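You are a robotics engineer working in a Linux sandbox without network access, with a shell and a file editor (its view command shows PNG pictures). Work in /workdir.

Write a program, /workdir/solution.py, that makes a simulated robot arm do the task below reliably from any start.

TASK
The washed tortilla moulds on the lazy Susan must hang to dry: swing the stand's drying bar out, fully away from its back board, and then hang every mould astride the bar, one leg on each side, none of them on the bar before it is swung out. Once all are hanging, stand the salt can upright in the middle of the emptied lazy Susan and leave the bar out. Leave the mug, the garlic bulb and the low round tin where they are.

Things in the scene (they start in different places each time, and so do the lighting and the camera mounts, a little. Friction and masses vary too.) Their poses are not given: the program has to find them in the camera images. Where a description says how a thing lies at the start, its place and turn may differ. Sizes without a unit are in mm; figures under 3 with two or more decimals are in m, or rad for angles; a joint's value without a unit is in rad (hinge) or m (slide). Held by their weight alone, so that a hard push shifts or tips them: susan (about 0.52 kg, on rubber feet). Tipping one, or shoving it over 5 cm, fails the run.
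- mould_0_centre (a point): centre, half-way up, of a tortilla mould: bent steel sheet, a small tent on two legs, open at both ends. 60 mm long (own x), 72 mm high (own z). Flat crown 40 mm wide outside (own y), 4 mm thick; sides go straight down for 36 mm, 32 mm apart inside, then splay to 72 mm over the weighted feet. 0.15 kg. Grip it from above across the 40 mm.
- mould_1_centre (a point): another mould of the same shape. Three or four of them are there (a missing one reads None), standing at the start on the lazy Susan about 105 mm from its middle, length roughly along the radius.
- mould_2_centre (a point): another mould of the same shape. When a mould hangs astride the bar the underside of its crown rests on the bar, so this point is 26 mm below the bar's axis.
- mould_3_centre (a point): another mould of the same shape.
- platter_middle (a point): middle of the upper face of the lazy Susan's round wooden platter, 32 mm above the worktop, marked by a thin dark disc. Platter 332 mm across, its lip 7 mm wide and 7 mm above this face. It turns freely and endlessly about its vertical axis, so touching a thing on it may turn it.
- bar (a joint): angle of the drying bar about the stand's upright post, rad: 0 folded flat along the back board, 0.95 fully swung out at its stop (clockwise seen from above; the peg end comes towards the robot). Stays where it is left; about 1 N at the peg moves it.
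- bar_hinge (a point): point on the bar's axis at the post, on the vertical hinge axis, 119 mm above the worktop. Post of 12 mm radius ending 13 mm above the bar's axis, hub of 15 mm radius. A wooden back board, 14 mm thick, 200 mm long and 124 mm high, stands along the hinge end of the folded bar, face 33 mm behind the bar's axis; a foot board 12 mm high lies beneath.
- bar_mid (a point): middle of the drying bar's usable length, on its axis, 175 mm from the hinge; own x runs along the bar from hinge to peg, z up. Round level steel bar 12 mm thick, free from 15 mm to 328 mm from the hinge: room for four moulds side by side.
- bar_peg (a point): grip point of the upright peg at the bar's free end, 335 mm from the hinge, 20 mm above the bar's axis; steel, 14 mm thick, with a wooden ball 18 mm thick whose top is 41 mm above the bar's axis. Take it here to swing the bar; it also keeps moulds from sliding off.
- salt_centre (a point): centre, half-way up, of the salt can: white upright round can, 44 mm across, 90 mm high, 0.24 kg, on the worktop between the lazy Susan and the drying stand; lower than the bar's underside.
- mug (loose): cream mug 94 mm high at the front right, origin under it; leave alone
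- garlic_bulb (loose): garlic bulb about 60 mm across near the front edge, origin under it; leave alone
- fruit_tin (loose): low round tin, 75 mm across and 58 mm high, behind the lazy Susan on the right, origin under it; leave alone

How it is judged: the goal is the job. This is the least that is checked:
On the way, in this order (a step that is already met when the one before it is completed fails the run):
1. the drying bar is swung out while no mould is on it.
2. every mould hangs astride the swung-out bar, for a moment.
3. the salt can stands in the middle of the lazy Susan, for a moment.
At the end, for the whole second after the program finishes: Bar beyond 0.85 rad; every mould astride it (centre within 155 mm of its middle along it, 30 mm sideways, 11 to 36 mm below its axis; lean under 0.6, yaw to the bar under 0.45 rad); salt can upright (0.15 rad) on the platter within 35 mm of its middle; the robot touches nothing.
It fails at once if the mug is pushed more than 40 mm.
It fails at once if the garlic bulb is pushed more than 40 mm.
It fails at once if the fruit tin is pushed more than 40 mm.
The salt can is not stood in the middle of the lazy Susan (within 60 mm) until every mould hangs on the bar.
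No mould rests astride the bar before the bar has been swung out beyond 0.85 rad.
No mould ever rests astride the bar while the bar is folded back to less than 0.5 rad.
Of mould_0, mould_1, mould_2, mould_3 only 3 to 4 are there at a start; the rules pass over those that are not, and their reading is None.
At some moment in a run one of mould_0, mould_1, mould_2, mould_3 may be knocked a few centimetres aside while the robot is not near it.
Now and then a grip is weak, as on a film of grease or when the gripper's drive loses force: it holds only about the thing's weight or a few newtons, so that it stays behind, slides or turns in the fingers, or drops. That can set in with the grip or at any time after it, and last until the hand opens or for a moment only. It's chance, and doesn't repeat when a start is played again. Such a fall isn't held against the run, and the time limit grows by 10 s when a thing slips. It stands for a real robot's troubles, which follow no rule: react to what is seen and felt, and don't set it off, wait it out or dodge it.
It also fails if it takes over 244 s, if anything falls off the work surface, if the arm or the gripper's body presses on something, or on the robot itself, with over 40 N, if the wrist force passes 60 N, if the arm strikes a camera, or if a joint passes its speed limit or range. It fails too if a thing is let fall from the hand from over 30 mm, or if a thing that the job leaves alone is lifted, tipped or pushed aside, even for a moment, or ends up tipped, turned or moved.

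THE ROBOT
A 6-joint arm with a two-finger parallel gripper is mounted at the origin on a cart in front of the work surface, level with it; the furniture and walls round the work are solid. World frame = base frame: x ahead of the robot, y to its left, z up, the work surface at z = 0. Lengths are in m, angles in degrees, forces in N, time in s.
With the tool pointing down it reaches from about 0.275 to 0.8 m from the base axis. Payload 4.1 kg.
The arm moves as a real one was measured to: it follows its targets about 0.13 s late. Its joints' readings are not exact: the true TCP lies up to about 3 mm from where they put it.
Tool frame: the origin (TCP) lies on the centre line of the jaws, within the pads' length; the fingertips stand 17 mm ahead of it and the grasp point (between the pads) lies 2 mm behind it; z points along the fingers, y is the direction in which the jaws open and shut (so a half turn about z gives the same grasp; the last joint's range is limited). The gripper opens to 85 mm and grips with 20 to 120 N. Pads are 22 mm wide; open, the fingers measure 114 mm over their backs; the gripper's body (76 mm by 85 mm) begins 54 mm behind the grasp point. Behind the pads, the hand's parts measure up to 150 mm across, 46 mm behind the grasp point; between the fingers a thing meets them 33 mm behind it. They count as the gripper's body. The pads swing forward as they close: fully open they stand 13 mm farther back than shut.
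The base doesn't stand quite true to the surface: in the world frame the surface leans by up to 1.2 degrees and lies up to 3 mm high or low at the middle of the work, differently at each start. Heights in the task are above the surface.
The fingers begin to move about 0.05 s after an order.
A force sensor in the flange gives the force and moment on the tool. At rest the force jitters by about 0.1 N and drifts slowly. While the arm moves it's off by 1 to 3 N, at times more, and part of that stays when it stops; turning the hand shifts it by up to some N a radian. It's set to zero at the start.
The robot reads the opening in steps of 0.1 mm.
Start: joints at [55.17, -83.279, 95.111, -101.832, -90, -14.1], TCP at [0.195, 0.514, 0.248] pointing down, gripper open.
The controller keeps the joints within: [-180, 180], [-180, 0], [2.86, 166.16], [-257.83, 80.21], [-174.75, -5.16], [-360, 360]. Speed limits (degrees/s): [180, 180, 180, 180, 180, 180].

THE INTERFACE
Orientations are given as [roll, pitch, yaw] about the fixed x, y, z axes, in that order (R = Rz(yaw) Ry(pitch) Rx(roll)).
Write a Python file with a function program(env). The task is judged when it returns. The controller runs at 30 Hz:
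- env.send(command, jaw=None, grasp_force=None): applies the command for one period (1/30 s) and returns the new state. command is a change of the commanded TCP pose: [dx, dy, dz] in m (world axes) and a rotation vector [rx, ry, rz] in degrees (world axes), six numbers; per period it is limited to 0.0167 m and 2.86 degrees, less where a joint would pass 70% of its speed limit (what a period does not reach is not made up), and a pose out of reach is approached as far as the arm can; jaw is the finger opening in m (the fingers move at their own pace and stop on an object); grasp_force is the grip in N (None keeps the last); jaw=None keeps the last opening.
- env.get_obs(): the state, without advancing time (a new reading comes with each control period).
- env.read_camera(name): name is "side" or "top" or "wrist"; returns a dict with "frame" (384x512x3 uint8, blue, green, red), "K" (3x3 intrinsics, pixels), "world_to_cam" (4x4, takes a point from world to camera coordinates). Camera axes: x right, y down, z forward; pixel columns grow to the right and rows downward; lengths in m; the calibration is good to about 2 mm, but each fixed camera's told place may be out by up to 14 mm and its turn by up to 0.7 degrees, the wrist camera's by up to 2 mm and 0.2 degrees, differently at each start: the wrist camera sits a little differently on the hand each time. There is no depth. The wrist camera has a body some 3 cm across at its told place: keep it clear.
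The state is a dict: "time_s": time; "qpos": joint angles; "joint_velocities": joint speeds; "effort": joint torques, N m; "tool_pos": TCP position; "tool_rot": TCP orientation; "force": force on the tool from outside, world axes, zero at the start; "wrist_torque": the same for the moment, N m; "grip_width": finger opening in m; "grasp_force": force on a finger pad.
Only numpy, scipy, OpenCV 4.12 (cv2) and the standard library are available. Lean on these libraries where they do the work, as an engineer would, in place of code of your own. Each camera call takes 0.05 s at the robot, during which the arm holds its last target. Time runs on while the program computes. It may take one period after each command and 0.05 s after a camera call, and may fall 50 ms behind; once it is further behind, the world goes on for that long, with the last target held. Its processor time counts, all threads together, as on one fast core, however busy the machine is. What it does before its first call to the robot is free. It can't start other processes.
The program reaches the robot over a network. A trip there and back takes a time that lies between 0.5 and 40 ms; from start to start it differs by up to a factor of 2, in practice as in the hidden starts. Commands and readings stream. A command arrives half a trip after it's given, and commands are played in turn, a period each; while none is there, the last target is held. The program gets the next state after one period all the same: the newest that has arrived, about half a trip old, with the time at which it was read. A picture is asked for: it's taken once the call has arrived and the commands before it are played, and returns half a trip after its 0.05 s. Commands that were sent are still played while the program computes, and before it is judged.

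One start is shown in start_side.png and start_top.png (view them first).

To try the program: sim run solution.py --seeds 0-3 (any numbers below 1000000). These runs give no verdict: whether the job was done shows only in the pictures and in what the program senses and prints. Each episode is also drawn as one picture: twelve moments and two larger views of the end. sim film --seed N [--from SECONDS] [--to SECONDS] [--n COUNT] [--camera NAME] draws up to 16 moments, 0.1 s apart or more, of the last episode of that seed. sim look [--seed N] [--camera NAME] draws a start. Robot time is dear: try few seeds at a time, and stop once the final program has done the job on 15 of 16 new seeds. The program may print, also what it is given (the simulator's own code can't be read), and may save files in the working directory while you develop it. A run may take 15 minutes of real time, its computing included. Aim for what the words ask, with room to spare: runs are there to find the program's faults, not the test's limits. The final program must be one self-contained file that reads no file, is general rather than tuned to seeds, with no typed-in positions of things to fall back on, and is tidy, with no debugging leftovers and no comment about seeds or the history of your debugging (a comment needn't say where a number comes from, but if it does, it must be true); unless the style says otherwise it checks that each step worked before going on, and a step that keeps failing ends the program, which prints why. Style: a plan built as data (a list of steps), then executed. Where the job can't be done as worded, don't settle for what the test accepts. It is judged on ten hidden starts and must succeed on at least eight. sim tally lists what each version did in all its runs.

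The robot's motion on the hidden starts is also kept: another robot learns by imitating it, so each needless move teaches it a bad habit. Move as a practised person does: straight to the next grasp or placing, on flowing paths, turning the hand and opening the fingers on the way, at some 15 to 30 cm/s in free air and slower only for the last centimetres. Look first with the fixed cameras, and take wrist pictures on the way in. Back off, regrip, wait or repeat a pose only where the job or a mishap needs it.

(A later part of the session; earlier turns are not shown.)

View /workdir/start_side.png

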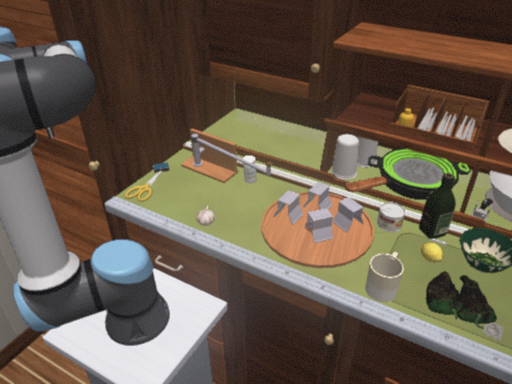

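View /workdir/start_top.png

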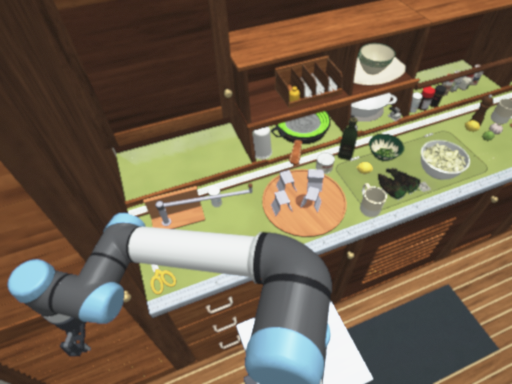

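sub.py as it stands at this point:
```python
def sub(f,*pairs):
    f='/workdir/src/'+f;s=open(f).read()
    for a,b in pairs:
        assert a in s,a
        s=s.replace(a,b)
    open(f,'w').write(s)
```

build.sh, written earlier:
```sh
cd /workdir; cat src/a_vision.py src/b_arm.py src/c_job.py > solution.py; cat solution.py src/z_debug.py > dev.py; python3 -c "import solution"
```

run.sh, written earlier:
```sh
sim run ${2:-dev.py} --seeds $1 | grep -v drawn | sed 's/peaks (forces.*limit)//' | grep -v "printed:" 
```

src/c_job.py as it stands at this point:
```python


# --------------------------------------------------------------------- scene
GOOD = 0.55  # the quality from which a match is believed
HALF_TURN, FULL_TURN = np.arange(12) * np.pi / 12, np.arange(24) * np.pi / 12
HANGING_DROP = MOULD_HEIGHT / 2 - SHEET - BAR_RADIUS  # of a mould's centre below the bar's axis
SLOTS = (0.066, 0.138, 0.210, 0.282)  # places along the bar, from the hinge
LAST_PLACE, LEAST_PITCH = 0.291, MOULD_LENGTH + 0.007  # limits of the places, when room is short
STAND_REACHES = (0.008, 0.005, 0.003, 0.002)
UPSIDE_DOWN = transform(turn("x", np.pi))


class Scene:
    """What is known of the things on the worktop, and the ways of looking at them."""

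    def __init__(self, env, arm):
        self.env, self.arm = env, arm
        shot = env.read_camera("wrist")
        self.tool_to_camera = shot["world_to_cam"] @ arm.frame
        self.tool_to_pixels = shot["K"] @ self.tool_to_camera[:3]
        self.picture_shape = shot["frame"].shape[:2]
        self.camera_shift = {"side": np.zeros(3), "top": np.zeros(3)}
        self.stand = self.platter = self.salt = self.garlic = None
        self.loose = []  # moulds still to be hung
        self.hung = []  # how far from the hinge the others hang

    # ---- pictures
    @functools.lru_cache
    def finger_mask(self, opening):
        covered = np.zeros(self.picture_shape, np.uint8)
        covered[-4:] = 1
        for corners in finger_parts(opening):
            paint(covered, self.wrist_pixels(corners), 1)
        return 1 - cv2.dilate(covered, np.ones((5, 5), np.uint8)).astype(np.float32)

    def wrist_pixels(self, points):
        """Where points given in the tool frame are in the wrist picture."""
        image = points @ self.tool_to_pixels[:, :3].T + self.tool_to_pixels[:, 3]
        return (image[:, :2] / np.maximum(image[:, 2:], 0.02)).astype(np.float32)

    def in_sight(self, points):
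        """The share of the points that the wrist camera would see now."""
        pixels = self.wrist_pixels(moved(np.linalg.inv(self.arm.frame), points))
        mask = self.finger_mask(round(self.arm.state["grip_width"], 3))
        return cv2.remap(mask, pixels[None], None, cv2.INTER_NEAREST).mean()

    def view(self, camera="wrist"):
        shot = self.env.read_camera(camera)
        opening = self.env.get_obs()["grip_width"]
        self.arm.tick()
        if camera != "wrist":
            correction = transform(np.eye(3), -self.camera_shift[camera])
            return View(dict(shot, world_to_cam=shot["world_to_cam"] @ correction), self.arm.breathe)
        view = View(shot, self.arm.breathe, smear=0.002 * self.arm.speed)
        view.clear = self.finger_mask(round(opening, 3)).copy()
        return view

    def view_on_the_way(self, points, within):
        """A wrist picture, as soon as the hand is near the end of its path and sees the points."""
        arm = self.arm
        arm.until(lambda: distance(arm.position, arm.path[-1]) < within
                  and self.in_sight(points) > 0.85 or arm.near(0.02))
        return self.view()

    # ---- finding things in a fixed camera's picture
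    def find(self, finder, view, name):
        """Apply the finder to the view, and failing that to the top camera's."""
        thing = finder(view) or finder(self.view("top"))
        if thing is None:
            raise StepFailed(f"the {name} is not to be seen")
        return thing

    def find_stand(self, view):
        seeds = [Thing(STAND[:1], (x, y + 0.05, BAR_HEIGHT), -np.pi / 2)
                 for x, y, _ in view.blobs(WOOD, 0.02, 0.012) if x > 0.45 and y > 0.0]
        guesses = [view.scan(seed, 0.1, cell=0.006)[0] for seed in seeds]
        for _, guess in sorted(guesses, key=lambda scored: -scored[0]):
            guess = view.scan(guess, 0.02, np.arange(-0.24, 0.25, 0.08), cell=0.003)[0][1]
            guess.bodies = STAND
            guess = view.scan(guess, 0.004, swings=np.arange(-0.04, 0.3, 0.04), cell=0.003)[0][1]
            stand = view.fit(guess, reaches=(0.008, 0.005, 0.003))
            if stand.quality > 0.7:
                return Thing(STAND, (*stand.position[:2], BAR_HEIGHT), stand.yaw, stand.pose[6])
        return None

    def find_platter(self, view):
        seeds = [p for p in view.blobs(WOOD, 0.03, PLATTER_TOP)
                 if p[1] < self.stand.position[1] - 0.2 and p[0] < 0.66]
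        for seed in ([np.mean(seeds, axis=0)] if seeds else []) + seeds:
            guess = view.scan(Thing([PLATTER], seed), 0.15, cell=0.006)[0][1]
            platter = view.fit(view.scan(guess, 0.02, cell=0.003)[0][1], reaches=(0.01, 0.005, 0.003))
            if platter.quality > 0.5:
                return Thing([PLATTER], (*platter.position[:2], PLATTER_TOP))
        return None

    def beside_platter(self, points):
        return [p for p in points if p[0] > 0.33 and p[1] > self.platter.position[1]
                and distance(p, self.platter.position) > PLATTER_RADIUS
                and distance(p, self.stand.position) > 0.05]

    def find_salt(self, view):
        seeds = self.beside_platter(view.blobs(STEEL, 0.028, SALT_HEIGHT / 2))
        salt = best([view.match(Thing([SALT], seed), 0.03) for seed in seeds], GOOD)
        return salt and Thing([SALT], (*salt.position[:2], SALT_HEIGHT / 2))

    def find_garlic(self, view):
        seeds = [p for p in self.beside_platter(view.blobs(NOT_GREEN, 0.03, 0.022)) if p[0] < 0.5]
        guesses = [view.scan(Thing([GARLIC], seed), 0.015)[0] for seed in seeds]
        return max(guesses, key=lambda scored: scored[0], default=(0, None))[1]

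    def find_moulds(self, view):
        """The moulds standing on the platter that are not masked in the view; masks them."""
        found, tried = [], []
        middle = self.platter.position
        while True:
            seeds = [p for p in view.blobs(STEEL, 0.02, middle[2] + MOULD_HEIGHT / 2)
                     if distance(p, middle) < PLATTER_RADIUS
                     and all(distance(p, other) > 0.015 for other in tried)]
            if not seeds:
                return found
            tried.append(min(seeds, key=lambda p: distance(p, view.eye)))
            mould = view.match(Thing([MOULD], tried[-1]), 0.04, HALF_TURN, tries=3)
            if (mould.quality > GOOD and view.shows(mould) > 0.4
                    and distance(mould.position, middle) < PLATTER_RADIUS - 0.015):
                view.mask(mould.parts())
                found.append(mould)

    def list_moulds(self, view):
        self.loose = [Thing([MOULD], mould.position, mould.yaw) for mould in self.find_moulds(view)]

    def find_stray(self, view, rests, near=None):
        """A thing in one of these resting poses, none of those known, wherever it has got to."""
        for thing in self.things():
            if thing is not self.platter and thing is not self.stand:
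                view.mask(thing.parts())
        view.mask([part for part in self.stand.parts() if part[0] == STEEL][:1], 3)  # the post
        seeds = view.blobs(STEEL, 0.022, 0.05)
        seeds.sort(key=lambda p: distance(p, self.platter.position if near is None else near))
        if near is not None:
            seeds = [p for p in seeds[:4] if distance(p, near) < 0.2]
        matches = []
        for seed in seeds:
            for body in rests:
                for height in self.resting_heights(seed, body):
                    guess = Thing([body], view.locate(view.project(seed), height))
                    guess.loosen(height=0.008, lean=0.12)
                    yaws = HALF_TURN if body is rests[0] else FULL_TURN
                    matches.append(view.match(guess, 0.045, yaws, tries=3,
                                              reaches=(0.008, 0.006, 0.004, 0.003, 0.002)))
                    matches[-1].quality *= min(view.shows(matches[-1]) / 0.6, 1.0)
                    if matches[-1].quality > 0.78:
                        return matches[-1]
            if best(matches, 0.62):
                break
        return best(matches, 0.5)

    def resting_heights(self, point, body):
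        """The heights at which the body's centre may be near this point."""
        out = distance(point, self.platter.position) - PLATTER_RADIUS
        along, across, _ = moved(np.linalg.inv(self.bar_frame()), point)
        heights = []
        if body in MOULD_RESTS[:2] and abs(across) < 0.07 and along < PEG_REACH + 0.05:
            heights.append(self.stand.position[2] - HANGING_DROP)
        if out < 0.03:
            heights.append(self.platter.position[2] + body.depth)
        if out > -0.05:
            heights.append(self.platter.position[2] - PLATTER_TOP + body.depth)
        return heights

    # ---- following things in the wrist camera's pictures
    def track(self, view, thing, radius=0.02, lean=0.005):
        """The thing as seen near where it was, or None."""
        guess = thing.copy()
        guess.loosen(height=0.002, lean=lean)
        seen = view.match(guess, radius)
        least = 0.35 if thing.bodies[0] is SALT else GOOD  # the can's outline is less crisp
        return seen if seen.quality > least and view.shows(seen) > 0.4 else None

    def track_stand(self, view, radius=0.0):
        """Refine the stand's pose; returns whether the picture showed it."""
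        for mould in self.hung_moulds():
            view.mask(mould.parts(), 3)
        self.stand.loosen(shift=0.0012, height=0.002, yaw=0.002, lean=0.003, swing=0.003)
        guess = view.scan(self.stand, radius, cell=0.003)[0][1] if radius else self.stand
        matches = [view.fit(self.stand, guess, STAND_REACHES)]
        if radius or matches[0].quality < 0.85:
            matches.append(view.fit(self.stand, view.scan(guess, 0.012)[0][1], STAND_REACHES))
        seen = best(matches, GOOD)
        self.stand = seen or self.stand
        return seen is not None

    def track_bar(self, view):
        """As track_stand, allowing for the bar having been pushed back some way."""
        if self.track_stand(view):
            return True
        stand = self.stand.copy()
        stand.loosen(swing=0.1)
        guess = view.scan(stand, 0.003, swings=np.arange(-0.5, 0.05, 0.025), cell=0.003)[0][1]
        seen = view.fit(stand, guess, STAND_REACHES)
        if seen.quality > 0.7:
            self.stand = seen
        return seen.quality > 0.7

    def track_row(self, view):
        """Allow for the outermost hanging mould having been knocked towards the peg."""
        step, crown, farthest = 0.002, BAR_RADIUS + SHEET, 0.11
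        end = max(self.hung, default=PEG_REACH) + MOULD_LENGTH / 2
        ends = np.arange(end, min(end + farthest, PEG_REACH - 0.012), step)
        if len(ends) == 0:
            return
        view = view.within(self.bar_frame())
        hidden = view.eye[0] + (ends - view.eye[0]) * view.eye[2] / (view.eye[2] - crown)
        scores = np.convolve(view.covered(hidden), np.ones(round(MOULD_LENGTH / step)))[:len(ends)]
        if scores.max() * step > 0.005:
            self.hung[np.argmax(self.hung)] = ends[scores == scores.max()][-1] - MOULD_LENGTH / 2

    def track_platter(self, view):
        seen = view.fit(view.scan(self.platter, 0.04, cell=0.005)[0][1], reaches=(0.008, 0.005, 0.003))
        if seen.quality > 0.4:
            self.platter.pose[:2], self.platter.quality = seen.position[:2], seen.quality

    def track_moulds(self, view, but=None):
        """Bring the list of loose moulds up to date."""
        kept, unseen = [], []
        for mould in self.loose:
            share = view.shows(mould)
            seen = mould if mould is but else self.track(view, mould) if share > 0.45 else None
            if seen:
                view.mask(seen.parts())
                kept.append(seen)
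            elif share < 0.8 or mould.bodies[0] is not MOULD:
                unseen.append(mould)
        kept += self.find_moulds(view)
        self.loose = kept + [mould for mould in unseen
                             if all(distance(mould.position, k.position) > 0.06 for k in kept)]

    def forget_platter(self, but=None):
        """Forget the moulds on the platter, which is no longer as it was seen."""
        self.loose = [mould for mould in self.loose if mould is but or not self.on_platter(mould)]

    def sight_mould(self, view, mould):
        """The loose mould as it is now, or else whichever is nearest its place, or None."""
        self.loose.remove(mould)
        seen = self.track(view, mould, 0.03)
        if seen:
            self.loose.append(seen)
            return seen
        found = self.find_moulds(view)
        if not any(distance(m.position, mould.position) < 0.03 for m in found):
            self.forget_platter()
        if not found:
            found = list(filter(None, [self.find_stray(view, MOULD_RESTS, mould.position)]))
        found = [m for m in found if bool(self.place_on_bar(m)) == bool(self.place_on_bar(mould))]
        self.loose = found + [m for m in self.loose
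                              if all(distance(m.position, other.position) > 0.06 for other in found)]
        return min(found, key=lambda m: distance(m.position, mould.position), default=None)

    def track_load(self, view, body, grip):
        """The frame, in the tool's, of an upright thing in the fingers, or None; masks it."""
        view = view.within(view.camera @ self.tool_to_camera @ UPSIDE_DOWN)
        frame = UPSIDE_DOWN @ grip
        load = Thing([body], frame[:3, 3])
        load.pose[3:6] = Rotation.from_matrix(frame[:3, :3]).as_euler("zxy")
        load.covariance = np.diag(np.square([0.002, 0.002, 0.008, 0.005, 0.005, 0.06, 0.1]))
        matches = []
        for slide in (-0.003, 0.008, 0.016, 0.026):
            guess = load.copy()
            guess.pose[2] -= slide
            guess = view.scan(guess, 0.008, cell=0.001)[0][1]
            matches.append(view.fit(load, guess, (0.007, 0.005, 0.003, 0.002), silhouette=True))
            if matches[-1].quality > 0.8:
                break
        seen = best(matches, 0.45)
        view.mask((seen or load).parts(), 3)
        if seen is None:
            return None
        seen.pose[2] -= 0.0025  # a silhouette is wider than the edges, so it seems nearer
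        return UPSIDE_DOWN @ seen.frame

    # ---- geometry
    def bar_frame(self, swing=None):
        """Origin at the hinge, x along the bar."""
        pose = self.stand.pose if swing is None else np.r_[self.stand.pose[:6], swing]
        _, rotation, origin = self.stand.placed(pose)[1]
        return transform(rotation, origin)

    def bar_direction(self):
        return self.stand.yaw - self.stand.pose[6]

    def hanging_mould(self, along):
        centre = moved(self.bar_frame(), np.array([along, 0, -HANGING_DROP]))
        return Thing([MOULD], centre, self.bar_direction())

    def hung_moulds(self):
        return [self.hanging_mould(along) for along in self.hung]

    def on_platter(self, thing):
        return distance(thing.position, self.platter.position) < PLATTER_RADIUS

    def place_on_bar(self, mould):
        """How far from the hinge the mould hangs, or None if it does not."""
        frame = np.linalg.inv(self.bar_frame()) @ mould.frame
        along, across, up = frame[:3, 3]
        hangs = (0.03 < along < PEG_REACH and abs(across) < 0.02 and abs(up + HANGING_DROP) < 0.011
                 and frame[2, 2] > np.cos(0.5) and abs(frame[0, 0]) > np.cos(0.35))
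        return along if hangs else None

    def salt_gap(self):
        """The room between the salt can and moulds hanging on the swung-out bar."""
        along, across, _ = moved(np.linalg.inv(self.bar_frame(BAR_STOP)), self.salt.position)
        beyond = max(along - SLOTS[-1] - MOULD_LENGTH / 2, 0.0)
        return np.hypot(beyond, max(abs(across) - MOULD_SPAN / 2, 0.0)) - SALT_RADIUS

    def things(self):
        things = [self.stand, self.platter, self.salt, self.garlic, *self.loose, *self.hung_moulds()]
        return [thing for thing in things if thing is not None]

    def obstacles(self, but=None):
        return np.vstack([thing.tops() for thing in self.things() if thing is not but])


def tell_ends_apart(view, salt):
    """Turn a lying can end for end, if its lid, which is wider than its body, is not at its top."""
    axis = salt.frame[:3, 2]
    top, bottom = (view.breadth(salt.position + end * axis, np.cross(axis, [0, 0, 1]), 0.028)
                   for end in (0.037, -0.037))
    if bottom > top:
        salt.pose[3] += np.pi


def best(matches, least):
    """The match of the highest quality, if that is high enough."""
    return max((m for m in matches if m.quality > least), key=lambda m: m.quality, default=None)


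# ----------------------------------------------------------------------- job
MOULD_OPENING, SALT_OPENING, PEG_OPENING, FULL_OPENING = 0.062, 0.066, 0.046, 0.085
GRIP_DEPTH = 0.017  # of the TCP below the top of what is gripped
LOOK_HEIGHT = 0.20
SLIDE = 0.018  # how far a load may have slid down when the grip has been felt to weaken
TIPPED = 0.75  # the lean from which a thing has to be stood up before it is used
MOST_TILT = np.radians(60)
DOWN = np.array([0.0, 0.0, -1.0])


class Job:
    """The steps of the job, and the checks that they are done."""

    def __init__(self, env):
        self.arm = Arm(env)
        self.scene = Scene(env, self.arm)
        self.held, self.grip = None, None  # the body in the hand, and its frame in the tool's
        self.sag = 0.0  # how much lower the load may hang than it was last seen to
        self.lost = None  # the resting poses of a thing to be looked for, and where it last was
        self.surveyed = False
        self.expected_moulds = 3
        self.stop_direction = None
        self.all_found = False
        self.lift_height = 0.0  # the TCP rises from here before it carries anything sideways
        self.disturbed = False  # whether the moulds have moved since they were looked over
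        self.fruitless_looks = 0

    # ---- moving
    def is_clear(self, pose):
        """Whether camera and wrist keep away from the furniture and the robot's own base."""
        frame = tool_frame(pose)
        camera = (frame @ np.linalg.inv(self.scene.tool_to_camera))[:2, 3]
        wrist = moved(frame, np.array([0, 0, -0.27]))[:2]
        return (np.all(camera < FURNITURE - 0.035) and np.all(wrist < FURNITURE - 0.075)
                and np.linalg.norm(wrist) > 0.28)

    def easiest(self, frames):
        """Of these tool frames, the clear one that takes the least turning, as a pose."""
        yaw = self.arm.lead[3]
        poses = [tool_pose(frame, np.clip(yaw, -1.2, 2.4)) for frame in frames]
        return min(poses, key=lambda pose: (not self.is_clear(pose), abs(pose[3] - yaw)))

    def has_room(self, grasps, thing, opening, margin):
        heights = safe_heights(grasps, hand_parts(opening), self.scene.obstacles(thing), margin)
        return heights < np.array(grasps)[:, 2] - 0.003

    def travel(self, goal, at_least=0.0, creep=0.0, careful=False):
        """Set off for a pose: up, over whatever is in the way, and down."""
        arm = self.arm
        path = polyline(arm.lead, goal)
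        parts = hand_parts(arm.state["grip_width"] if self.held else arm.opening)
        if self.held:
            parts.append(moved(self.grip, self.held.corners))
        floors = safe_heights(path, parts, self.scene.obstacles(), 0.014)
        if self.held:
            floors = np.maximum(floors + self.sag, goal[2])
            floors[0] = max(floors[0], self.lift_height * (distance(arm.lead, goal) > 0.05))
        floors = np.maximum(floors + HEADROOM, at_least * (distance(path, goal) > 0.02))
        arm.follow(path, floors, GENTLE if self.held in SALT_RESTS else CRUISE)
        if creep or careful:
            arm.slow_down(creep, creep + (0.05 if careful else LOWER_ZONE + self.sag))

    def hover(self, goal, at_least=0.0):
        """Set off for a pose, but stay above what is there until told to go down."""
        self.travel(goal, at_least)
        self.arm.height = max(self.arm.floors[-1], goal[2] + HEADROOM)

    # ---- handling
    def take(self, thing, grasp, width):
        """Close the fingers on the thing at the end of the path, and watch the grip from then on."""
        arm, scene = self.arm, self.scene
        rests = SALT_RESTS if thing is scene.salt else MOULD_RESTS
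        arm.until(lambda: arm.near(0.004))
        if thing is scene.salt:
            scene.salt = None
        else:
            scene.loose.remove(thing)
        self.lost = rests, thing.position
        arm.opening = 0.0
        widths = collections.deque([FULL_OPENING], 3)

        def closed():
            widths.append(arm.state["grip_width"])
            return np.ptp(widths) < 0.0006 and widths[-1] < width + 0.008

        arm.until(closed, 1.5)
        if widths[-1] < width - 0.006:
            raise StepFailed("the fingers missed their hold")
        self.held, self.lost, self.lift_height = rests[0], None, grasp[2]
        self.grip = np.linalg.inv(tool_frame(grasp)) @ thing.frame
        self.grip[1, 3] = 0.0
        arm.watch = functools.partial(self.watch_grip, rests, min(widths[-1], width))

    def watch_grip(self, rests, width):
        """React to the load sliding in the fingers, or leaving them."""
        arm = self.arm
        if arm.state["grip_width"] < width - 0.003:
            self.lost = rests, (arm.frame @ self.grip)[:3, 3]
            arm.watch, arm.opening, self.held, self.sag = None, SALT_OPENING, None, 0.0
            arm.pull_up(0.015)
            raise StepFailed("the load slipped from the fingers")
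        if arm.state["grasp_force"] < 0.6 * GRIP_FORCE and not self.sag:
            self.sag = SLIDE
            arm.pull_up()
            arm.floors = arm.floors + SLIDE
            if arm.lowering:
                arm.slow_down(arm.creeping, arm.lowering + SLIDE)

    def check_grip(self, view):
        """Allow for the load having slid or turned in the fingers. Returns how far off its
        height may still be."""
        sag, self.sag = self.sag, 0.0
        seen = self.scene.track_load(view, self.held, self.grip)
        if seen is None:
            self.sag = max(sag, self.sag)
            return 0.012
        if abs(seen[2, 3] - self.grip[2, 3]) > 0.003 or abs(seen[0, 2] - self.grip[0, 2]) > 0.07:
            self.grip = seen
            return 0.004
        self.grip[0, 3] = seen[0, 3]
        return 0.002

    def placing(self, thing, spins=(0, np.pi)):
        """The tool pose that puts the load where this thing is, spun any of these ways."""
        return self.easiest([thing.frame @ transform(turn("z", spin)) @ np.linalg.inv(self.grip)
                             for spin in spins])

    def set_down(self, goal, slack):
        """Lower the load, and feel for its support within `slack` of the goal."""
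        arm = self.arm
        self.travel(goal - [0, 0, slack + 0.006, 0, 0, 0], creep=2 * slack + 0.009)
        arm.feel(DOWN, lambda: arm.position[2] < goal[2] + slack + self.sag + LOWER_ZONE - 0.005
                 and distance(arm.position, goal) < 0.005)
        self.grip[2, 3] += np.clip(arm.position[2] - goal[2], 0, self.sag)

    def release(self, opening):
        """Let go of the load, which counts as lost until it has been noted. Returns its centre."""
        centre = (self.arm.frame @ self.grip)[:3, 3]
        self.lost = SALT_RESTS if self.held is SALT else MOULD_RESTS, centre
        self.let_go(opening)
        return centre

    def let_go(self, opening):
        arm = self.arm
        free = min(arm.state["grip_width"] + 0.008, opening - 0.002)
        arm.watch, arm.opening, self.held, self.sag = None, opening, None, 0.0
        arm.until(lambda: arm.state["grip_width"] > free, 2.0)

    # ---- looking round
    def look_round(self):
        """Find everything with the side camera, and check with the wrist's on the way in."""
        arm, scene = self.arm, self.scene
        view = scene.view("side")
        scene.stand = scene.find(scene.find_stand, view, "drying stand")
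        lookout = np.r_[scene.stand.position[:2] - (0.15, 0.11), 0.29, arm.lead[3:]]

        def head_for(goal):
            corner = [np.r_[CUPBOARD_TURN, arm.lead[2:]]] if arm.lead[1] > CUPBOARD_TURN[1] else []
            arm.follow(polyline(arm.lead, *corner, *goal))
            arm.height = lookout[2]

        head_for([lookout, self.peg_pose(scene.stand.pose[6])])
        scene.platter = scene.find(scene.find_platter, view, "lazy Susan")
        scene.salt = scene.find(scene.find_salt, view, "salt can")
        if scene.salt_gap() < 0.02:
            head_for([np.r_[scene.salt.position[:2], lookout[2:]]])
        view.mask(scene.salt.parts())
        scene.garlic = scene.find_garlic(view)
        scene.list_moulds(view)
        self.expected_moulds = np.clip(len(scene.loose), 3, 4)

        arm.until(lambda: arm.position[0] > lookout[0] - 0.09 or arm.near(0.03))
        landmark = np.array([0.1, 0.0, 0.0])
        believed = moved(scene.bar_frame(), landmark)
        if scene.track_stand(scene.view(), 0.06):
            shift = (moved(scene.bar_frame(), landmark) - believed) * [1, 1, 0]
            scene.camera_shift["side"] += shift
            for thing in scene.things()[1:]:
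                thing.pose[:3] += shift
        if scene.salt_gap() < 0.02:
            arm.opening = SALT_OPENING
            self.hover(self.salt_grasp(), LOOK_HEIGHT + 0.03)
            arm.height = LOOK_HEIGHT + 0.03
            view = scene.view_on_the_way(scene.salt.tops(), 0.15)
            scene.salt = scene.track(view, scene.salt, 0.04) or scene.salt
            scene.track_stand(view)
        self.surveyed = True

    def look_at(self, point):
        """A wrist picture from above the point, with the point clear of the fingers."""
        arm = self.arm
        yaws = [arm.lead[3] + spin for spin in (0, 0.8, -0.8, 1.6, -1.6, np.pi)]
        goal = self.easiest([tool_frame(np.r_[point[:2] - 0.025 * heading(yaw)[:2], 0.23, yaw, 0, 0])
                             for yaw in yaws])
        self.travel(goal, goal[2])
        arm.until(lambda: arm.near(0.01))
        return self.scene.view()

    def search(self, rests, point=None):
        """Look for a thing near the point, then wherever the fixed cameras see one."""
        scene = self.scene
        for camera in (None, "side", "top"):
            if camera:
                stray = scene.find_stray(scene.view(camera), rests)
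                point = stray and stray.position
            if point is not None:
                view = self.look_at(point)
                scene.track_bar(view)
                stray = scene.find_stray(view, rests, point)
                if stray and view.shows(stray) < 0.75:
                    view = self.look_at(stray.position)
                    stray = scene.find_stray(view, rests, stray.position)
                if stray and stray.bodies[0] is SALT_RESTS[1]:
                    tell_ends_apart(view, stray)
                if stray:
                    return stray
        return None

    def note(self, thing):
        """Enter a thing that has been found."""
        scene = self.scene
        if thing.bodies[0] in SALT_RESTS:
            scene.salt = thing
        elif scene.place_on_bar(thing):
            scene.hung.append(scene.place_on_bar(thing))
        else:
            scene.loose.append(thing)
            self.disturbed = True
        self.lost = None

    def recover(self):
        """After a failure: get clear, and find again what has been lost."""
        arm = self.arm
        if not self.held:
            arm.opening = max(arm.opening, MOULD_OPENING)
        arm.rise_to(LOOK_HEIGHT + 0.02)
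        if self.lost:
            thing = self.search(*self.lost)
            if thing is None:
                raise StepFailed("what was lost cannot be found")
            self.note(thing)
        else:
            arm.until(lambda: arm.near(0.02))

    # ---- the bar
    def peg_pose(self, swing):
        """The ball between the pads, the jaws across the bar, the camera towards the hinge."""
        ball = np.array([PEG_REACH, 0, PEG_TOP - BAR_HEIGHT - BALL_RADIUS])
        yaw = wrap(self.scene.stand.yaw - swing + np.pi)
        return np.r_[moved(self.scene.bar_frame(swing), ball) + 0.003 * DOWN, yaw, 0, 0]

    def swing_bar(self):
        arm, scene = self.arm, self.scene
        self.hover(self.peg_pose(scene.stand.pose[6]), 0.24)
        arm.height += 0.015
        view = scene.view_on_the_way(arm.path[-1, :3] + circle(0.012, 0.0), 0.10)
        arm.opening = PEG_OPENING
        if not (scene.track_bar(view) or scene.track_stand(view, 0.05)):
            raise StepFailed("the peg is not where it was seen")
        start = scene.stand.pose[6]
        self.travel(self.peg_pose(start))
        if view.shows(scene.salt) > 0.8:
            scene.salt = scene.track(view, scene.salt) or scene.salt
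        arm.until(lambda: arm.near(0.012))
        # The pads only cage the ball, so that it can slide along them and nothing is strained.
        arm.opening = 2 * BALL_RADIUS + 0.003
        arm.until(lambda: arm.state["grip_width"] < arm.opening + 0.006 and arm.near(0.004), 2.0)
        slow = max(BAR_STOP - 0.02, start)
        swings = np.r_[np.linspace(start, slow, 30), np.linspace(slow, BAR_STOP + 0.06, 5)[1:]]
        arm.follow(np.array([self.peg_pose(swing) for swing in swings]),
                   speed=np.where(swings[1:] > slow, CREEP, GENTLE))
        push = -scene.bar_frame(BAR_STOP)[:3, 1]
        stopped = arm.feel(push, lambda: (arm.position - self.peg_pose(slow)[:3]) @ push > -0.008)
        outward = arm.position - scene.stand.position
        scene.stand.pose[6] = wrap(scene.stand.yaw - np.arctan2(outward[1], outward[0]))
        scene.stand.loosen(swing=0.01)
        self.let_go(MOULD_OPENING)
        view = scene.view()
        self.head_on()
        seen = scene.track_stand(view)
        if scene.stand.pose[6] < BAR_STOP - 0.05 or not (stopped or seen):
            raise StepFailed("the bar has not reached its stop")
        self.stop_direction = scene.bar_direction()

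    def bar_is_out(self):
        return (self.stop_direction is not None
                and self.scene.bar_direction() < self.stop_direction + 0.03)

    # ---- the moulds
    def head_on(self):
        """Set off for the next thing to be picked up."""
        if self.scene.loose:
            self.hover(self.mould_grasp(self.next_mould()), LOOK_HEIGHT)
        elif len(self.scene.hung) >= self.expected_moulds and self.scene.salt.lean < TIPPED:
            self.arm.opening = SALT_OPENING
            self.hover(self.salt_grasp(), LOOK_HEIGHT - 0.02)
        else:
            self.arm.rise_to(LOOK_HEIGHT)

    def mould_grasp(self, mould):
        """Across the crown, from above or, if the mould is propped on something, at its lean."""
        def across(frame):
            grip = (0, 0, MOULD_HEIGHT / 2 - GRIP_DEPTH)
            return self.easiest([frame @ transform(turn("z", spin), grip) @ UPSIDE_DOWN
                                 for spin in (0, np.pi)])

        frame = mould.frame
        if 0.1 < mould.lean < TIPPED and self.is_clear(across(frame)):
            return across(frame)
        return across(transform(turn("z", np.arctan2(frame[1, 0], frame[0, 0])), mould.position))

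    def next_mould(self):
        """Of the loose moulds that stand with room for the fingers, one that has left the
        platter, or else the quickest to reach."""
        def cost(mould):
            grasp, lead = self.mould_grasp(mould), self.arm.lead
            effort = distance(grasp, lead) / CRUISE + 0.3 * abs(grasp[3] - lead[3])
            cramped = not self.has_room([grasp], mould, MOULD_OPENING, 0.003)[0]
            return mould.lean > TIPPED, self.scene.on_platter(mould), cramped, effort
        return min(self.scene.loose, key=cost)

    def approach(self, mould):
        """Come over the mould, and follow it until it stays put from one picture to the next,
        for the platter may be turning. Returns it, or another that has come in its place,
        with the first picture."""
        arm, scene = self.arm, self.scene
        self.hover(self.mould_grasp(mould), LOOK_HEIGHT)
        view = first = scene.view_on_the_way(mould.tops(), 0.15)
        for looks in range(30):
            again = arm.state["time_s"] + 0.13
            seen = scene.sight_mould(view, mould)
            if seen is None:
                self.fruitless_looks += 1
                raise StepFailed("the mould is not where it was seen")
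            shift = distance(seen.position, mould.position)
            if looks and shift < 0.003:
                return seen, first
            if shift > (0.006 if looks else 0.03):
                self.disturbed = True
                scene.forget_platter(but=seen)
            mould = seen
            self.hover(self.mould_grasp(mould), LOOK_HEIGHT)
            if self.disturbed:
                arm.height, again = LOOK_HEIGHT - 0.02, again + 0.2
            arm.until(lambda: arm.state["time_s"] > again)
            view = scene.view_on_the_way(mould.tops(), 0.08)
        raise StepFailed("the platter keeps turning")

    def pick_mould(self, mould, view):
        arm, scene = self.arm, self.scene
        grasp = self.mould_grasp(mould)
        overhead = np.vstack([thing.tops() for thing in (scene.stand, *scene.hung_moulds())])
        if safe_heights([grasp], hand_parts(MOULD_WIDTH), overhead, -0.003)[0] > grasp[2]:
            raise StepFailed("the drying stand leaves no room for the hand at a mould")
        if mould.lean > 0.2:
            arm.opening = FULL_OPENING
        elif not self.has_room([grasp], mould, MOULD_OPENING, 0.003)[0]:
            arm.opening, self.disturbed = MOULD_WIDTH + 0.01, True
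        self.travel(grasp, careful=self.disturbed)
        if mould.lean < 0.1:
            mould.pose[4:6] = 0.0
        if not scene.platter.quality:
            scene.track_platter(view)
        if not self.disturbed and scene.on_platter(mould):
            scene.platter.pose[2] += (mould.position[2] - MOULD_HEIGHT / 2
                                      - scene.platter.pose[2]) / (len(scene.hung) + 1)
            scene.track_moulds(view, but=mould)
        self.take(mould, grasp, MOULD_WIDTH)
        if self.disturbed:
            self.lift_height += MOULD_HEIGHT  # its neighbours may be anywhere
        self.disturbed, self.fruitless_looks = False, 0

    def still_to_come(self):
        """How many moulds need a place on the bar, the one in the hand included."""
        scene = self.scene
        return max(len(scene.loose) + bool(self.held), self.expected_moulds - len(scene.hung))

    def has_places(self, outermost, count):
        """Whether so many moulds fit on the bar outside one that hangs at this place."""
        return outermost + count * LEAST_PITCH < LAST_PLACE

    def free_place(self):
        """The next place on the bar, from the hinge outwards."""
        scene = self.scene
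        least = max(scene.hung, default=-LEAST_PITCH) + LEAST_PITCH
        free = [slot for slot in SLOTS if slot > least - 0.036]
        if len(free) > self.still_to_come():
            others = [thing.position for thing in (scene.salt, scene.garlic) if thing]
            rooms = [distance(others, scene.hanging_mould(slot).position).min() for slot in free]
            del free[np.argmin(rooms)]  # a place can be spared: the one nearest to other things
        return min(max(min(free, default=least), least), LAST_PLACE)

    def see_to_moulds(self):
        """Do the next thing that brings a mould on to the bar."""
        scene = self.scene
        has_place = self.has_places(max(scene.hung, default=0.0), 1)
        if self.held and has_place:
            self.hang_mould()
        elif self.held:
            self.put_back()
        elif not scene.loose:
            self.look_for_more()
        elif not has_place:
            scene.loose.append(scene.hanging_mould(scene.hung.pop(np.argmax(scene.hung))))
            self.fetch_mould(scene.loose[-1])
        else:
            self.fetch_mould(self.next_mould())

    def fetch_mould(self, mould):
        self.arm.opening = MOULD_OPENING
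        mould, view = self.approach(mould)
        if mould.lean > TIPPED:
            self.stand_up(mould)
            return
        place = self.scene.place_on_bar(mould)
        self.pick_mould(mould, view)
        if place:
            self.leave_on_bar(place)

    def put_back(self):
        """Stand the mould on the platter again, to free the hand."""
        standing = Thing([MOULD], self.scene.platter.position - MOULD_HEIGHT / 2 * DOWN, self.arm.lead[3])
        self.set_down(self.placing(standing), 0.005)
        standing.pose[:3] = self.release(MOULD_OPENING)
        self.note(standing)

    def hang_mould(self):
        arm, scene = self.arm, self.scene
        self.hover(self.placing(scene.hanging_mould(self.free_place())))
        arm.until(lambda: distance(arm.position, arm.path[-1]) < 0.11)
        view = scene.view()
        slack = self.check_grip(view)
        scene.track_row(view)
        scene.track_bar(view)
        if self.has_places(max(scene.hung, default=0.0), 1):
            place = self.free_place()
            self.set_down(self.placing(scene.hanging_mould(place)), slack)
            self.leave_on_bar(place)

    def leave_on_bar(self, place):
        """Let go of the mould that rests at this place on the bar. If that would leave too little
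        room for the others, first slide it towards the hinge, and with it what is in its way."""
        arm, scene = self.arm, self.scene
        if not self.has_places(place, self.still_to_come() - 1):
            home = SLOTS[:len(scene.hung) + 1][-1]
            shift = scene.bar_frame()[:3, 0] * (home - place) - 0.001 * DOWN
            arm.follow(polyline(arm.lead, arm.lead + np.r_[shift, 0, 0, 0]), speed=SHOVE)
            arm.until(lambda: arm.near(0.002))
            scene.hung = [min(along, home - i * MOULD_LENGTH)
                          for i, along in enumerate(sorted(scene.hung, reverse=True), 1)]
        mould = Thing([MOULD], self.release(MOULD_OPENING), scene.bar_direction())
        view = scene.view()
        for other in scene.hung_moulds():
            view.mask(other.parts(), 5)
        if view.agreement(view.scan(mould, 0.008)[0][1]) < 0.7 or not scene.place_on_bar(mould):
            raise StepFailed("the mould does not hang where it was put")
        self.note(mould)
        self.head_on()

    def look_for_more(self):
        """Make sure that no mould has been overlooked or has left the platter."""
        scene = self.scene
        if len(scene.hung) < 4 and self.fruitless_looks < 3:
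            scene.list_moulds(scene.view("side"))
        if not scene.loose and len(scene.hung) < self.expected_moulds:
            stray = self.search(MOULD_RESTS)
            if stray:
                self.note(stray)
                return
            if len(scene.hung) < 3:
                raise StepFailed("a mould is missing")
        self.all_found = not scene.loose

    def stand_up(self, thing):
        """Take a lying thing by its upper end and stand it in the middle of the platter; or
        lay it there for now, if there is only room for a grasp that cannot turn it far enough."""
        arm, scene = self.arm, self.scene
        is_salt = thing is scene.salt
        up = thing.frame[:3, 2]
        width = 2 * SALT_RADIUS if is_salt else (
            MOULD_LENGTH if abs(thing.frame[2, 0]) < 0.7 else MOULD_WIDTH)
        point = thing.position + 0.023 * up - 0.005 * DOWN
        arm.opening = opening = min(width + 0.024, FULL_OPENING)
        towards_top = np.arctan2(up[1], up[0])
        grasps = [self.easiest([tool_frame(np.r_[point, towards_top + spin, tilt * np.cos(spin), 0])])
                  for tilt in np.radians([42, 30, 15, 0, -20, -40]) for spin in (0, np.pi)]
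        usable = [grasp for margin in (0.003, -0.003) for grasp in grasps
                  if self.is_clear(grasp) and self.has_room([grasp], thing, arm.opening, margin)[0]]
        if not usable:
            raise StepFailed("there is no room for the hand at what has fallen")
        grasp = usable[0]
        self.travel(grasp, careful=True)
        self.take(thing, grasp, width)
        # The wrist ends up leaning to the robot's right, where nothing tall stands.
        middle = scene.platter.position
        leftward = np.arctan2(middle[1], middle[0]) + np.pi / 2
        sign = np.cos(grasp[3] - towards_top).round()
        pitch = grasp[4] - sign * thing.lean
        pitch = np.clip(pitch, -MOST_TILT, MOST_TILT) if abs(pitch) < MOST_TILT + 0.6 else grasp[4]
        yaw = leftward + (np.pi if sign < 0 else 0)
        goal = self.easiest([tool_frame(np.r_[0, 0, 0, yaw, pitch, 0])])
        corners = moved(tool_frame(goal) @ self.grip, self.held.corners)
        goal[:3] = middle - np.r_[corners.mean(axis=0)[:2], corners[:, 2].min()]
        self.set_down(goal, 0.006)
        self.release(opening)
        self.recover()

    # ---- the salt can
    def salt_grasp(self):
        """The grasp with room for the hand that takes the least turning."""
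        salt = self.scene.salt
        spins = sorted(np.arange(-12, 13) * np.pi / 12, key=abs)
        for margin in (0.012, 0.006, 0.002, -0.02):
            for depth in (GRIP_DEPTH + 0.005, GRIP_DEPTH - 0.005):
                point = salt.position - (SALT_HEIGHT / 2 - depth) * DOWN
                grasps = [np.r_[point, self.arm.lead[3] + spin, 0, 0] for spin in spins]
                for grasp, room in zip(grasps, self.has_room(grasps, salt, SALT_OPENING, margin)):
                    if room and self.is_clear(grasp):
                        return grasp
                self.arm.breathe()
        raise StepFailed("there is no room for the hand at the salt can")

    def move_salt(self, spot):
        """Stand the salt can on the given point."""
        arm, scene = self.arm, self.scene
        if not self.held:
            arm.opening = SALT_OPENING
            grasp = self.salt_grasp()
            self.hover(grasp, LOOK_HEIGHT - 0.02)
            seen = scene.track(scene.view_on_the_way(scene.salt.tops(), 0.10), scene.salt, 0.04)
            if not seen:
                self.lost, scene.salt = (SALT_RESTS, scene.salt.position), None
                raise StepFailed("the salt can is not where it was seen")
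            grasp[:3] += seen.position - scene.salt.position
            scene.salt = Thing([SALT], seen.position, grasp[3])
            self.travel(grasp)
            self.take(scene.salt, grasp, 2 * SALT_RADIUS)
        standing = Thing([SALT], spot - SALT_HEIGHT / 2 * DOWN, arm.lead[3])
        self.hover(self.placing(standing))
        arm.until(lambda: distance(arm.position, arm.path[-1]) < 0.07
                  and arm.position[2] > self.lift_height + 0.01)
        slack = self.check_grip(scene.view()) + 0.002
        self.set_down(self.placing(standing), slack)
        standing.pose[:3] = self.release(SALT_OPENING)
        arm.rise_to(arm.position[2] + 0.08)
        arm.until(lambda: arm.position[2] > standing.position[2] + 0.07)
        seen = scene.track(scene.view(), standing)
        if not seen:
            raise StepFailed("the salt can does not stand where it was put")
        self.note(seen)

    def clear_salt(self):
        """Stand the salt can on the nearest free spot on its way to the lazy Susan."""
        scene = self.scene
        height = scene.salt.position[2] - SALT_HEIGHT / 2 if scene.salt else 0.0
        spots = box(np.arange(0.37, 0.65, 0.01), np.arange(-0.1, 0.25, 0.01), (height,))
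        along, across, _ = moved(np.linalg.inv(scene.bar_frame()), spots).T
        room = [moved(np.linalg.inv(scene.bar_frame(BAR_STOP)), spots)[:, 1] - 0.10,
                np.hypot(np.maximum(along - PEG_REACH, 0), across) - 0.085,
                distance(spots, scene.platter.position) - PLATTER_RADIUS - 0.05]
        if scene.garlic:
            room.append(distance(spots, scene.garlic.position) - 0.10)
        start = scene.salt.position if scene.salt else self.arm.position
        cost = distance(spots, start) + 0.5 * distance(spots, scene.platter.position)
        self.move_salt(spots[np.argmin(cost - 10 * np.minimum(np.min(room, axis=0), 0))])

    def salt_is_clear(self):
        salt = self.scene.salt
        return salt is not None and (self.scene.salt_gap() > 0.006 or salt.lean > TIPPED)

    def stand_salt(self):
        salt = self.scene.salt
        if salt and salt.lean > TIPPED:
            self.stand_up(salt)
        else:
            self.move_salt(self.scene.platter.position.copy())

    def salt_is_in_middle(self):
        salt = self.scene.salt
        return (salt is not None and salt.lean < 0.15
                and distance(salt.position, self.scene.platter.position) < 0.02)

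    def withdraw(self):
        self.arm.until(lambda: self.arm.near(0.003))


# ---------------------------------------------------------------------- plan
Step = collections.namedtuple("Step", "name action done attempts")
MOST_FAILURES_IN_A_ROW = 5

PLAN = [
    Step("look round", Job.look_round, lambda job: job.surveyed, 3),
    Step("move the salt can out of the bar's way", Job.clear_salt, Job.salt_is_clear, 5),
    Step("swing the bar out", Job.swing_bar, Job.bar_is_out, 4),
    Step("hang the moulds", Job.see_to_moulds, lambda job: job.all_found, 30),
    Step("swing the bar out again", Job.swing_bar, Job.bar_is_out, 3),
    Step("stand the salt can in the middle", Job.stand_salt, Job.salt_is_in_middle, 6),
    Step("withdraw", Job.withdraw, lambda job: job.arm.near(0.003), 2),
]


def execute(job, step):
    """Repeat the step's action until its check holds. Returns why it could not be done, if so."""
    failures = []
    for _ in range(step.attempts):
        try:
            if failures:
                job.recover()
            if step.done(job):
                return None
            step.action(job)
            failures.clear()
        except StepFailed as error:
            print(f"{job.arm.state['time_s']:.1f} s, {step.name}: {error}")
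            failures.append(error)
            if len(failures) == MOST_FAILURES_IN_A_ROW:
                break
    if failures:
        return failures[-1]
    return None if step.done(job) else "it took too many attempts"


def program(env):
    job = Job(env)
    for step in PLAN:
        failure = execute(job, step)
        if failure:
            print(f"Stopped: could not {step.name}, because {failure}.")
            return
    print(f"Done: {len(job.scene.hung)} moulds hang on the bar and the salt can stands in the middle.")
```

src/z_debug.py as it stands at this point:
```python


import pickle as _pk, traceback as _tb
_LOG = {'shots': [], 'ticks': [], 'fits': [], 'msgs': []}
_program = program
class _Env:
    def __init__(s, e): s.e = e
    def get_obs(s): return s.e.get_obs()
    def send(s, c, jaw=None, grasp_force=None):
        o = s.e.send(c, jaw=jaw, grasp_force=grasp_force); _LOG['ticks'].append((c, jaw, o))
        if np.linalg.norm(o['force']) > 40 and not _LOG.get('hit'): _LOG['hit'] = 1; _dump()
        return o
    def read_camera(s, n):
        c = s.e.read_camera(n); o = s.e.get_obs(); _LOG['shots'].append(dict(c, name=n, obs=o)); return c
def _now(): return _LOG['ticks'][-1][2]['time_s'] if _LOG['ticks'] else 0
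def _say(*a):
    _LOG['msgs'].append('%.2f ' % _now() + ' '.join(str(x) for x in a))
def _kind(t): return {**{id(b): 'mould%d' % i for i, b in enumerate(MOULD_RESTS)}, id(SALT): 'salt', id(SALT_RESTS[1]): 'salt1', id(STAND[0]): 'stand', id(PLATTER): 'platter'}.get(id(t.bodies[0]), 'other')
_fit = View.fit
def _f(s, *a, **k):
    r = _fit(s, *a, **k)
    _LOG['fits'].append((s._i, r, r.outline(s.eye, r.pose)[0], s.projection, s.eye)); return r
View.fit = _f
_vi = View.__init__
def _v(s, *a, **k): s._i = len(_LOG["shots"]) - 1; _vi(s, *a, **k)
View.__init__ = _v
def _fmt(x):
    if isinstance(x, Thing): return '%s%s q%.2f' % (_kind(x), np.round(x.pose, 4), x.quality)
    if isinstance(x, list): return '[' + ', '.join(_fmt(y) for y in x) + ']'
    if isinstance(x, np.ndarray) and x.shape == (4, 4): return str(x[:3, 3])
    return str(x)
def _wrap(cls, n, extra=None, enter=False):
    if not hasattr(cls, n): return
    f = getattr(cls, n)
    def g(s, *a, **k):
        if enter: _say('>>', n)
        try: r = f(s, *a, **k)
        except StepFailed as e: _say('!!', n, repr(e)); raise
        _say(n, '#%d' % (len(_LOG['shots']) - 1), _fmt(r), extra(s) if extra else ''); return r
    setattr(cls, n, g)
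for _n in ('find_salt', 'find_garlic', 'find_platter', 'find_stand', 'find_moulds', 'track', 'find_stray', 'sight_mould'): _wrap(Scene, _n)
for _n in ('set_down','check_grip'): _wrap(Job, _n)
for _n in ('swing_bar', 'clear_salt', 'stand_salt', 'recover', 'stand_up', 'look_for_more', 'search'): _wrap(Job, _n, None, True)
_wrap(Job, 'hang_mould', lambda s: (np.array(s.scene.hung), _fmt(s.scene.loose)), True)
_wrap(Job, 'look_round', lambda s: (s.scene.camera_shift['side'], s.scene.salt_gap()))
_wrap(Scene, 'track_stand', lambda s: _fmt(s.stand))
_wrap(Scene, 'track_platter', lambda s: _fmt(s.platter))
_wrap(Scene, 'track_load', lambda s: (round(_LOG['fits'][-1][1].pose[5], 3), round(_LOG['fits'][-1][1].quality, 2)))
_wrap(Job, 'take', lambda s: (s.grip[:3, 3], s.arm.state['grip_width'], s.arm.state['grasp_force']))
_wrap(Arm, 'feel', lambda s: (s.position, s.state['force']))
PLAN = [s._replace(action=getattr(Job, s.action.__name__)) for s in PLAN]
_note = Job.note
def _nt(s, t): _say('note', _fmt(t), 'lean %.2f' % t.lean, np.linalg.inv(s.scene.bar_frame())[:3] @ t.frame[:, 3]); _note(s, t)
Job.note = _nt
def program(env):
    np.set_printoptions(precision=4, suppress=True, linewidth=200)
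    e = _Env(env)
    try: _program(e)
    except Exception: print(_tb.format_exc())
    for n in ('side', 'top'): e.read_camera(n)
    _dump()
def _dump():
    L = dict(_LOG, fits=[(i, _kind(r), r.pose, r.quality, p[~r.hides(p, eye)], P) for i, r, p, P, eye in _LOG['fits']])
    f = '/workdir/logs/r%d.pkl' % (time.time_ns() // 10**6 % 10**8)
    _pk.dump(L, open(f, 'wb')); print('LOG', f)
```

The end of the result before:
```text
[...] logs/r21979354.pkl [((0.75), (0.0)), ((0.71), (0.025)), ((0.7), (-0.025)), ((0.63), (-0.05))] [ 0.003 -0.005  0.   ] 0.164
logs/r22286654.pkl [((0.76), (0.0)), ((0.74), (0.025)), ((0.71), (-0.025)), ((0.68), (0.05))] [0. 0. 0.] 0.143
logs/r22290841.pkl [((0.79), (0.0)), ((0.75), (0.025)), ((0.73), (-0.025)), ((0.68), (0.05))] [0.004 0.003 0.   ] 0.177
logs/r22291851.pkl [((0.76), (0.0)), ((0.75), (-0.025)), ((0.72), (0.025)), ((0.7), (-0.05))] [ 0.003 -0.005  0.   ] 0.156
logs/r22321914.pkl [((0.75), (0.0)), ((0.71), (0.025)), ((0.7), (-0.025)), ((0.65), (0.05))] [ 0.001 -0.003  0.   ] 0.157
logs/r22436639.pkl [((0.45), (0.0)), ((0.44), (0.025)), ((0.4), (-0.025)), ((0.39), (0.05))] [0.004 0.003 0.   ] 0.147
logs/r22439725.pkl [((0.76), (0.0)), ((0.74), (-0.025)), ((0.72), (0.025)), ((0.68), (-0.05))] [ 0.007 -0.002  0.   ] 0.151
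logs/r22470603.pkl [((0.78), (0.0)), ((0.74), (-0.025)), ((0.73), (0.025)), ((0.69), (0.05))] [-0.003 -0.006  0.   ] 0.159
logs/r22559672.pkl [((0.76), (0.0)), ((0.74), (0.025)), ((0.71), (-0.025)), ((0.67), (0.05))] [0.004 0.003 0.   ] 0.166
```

```bash
cd /workdir; python3 - <<'E'
from sub import sub
sub('c_job.py',
('''    def list_moulds(self''','''    def find_laden_bar(self, view):
        """Allow for the bar, with the moulds on it, having been knocked back."""
        moulds = [(colour, corners + (along, 0, -HANGING_DROP))
                  for along in self.hung for colour, corners in MOULD.parts]
        laden = self.stand.copy()
        laden.bodies = [STAND[0], Body(STAND[1].parts + moulds)]
        score, seen = view.scan(laden, 0.008, swings=np.arange(-0.4, 0.06, 0.025), cell=0.003)[0]
        if score > 0.35 and seen.pose[6] < laden.pose[6] - 0.06:
            self.stand.pose[6] = seen.pose[6]
            self.stand.loosen(swing=0.03)

    def list_moulds(self'''),
('''    def bar_is_out(self):''','''    def look_back(self):
        self.scene.find_laden_bar(self.scene.view("side"))
        self.looked_back = True

    def bar_is_out(self):'''),
('''        self.surveyed = False
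''','''        self.surveyed = self.looked_back = False
'''),
('''        elif len(self.scene.hung) >= self.expected_moulds and self.scene.salt.lean < TIPPED:
''','''        elif not (self.still_to_come() or self.scene.salt.lean > TIPPED or self.salt_is_in_middle()):
'''),
('''    Step("swing the bar out again", Job.swing_bar, Job.bar_is_out, 3),
''','''    Step("swing the laden bar out", Job.swing_bar, Job.bar_is_out, 3),
'''),
('''    Step("withdraw",''','''    Step("look back at the bar", Job.look_back, lambda job: job.looked_back, 2),
    Step("leave the bar out", Job.swing_bar, Job.bar_is_out, 3),
    Step("withdraw",'''))
E
sed -i "s/'set_down','check_grip'/'set_down','check_grip','release'/; s/'look_for_more', 'search')/'look_for_more', 'search', 'put_back', 'look_back')/; s/^_wrap(Job, 'look_round'/_wrap(Scene, 'track_row', lambda s: np.array(s.hung)); _wrap(Job, 'leave_on_bar', lambda s: np.array(s.scene.hung))\n&/" src/z_debug.py
sh build.sh
cat > knock_tail.py <<'E'


# faked knocks on hanging moulds, for testing the recoveries only
import random as _rn
_K = {'k': KTH, 'd': _rn.uniform(*DELTA), 'on': False}
_sd0 = Job.set_down
def _sd1(s, goal, slack):
    if s.held is MOULD and len(s.scene.hung) == _K['k'] - 1:
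        _K['k'] = -5; _K['on'] = True; _say('FAKE KNOCK', _K['d'])
        goal = goal.copy(); goal[:3] += s.scene.bar_frame()[:3, 0] * _K['d']
    _sd0(s, goal, slack)
Job.set_down = _sd1
_n0 = Job.note
def _n1(s, t):
    _n0(s, t)
    if _K['on']: _K['on'] = False; s.scene.hung[-1] -= _K['d']
Job.note = _n1
_f0 = Scene.find_laden_bar
def _f1(s, v):
    _f0(s, v)
    if RESWING: s.stand.pose[6] -= 0.045; s.stand.loosen(swing=0.03)
Scene.find_laden_bar = _f1
E
(cat dev.py; echo "KTH=3; DELTA=(0.03,0.07); RESWING=False"; cat knock_tail.py) > k3.py; (cat dev.py; echo "KTH=2; DELTA=(0.03,0.07); RESWING=True"; cat knock_tail.py) > k2.py
(sh run.sh 101; sh run.sh 100,107 k3.py; sh run.sh 30 k2.py) | tee /tmp/out;  for f in $(grep LOG /tmp/out | awk '{print $2}'); do echo == $f; python3 show.py $f | grep "FAKE\|track_row\|leave_on\|put_back\|!!\|look_back\|swing_bar" | cut -c1-150; done
```

```text
seed 101: ran (39.07 s, 0.17 s of it while the program computed)
  : {'wrist_N': 16.05, 'joint_speed': 0.38}
    Done: 3 moulds hang on the bar and the salt can stands in the middle.
    LOG /workdir/logs/r23408219.pkl
1 run
seed 100: ran (62.41 s, 0.22 s of it while the program computed)
  : {'wrist_N': 22.66, 'joint_speed': 0.42}
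    Done: 4 moulds hang on the bar and the salt can stands in the middle.
    LOG /workdir/logs/r23550666.pkl
seed 107: ran (59.12 s, 0.1 s of it while the program computed)
  : {'wrist_N': 22.39, 'joint_speed': 0.52}
    Done: 4 moulds hang on the bar and the salt can stands in the middle.
    LOG /workdir/logs/r23535863.pkl
2 run
seed 30: ran (51.88 s, 0.17 s of it while the program computed)
  : {'wrist_N': 15.56, 'joint_speed': 0.39}
    Done: 4 moulds hang on the bar and the salt can stands in the middle.
    LOG /workdir/logs/r23655991.pkl
1 run
== /workdir/logs/r23408219.pkl
2.55 >> swing_bar
7.68 swing_bar #4 None 
12.73 track_row #7 None []
14.71 leave_on_bar #8 None [0.066]
20.79 track_row #11 None [0.066]
22.91 leave_on_bar #12 None [0.066 0.138]
28.82 track_row #15 None [0.066 0.178]
30.93 leave_on_bar #16 None [0.066 0.178 0.245]
37.20 >> look_back
37.52 look_back #21 None 
== /workdir/logs/r23550666.pkl
2.72 >> swing_bar
7.50 swing_bar #5 None 
13.78 track_row #9 None []
16.38 leave_on_bar #10 None [0.0659]
22.02 track_row #14 None [0.0659]
24.25 leave_on_bar #15 None [0.0659 0.1381]
29.63 track_row #18 None [0.0659 0.1381]
29.67 FAKE KNOCK 0.039935363039091565
31.93 leave_on_bar #19 None [0.0659 0.1381 0.21  ]
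37.42 track_row #22 None [0.0659 0.1381 0.248 ]
37.48 >> put_back
40.22 put_back #22 None 
46.10 leave_on_bar #25 None [0.1381 0.0659 0.2114]
50.98 track_row #28 None [0.1381 0.0659 0.2114]
53.28 leave_on_bar #29 None [0.1381 0.0659 0.2114 0.2819]
60.40 >> look_back
60.76 look_back #33 None 
== /workdir/logs/r23535863.pkl
2.65 >> swing_bar
7.32 swing_bar #5 None 
12.17 track_row #8 None []
14.02 leave_on_bar #9 None [0.0661]
19.67 track_row #12 None [0.0661]
21.58 leave_on_bar #13 None [0.0661 0.138 ]
27.12 track_row #16 None [0.0661 0.138 ]
27.16 FAKE KNOCK 0.05789728280038182
29.07 leave_on_bar #17 None [0.0661 0.138  0.21  ]
34.75 track_row #20 None [0.0661 0.138  0.268 ]
34.78 >> put_back
37.82 put_back #20 None 
43.50 leave_on_bar #23 None [0.138  0.0661 0.212 ]
48.45 track_row #26 None [0.138  0.0661 0.212 ]
50.10 leave_on_bar #27 None [0.138  0.0661 0.212  0.2821]
57.18 >> look_back
57.53 look_back #31 None 
== /workdir/logs/r23655991.pkl
2.50 >> swing_bar
7.12 swing_bar #4 None 
12.69 track_row #7 None []
14.81 leave_on_bar #8 None [0.066]
19.94 track_row #12 None [0.066]
19.98 FAKE KNOCK 0.06504538725603234
22.28 leave_on_bar #13 None [0.066  0.1381]
27.54 track_row #16 None [0.066  0.2021]
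31.42 leave_on_bar #17 None [0.15   0.066  0.2119]
36.92 track_row #20 None [0.15   0.066  0.2119]
39.40 leave_on_bar #21 None [0.15   0.066  0.2119 0.2821]
45.47 >> look_back
45.82 look_back #25 None 
45.82 >> swing_bar
49.71 swing_bar #27 None
```

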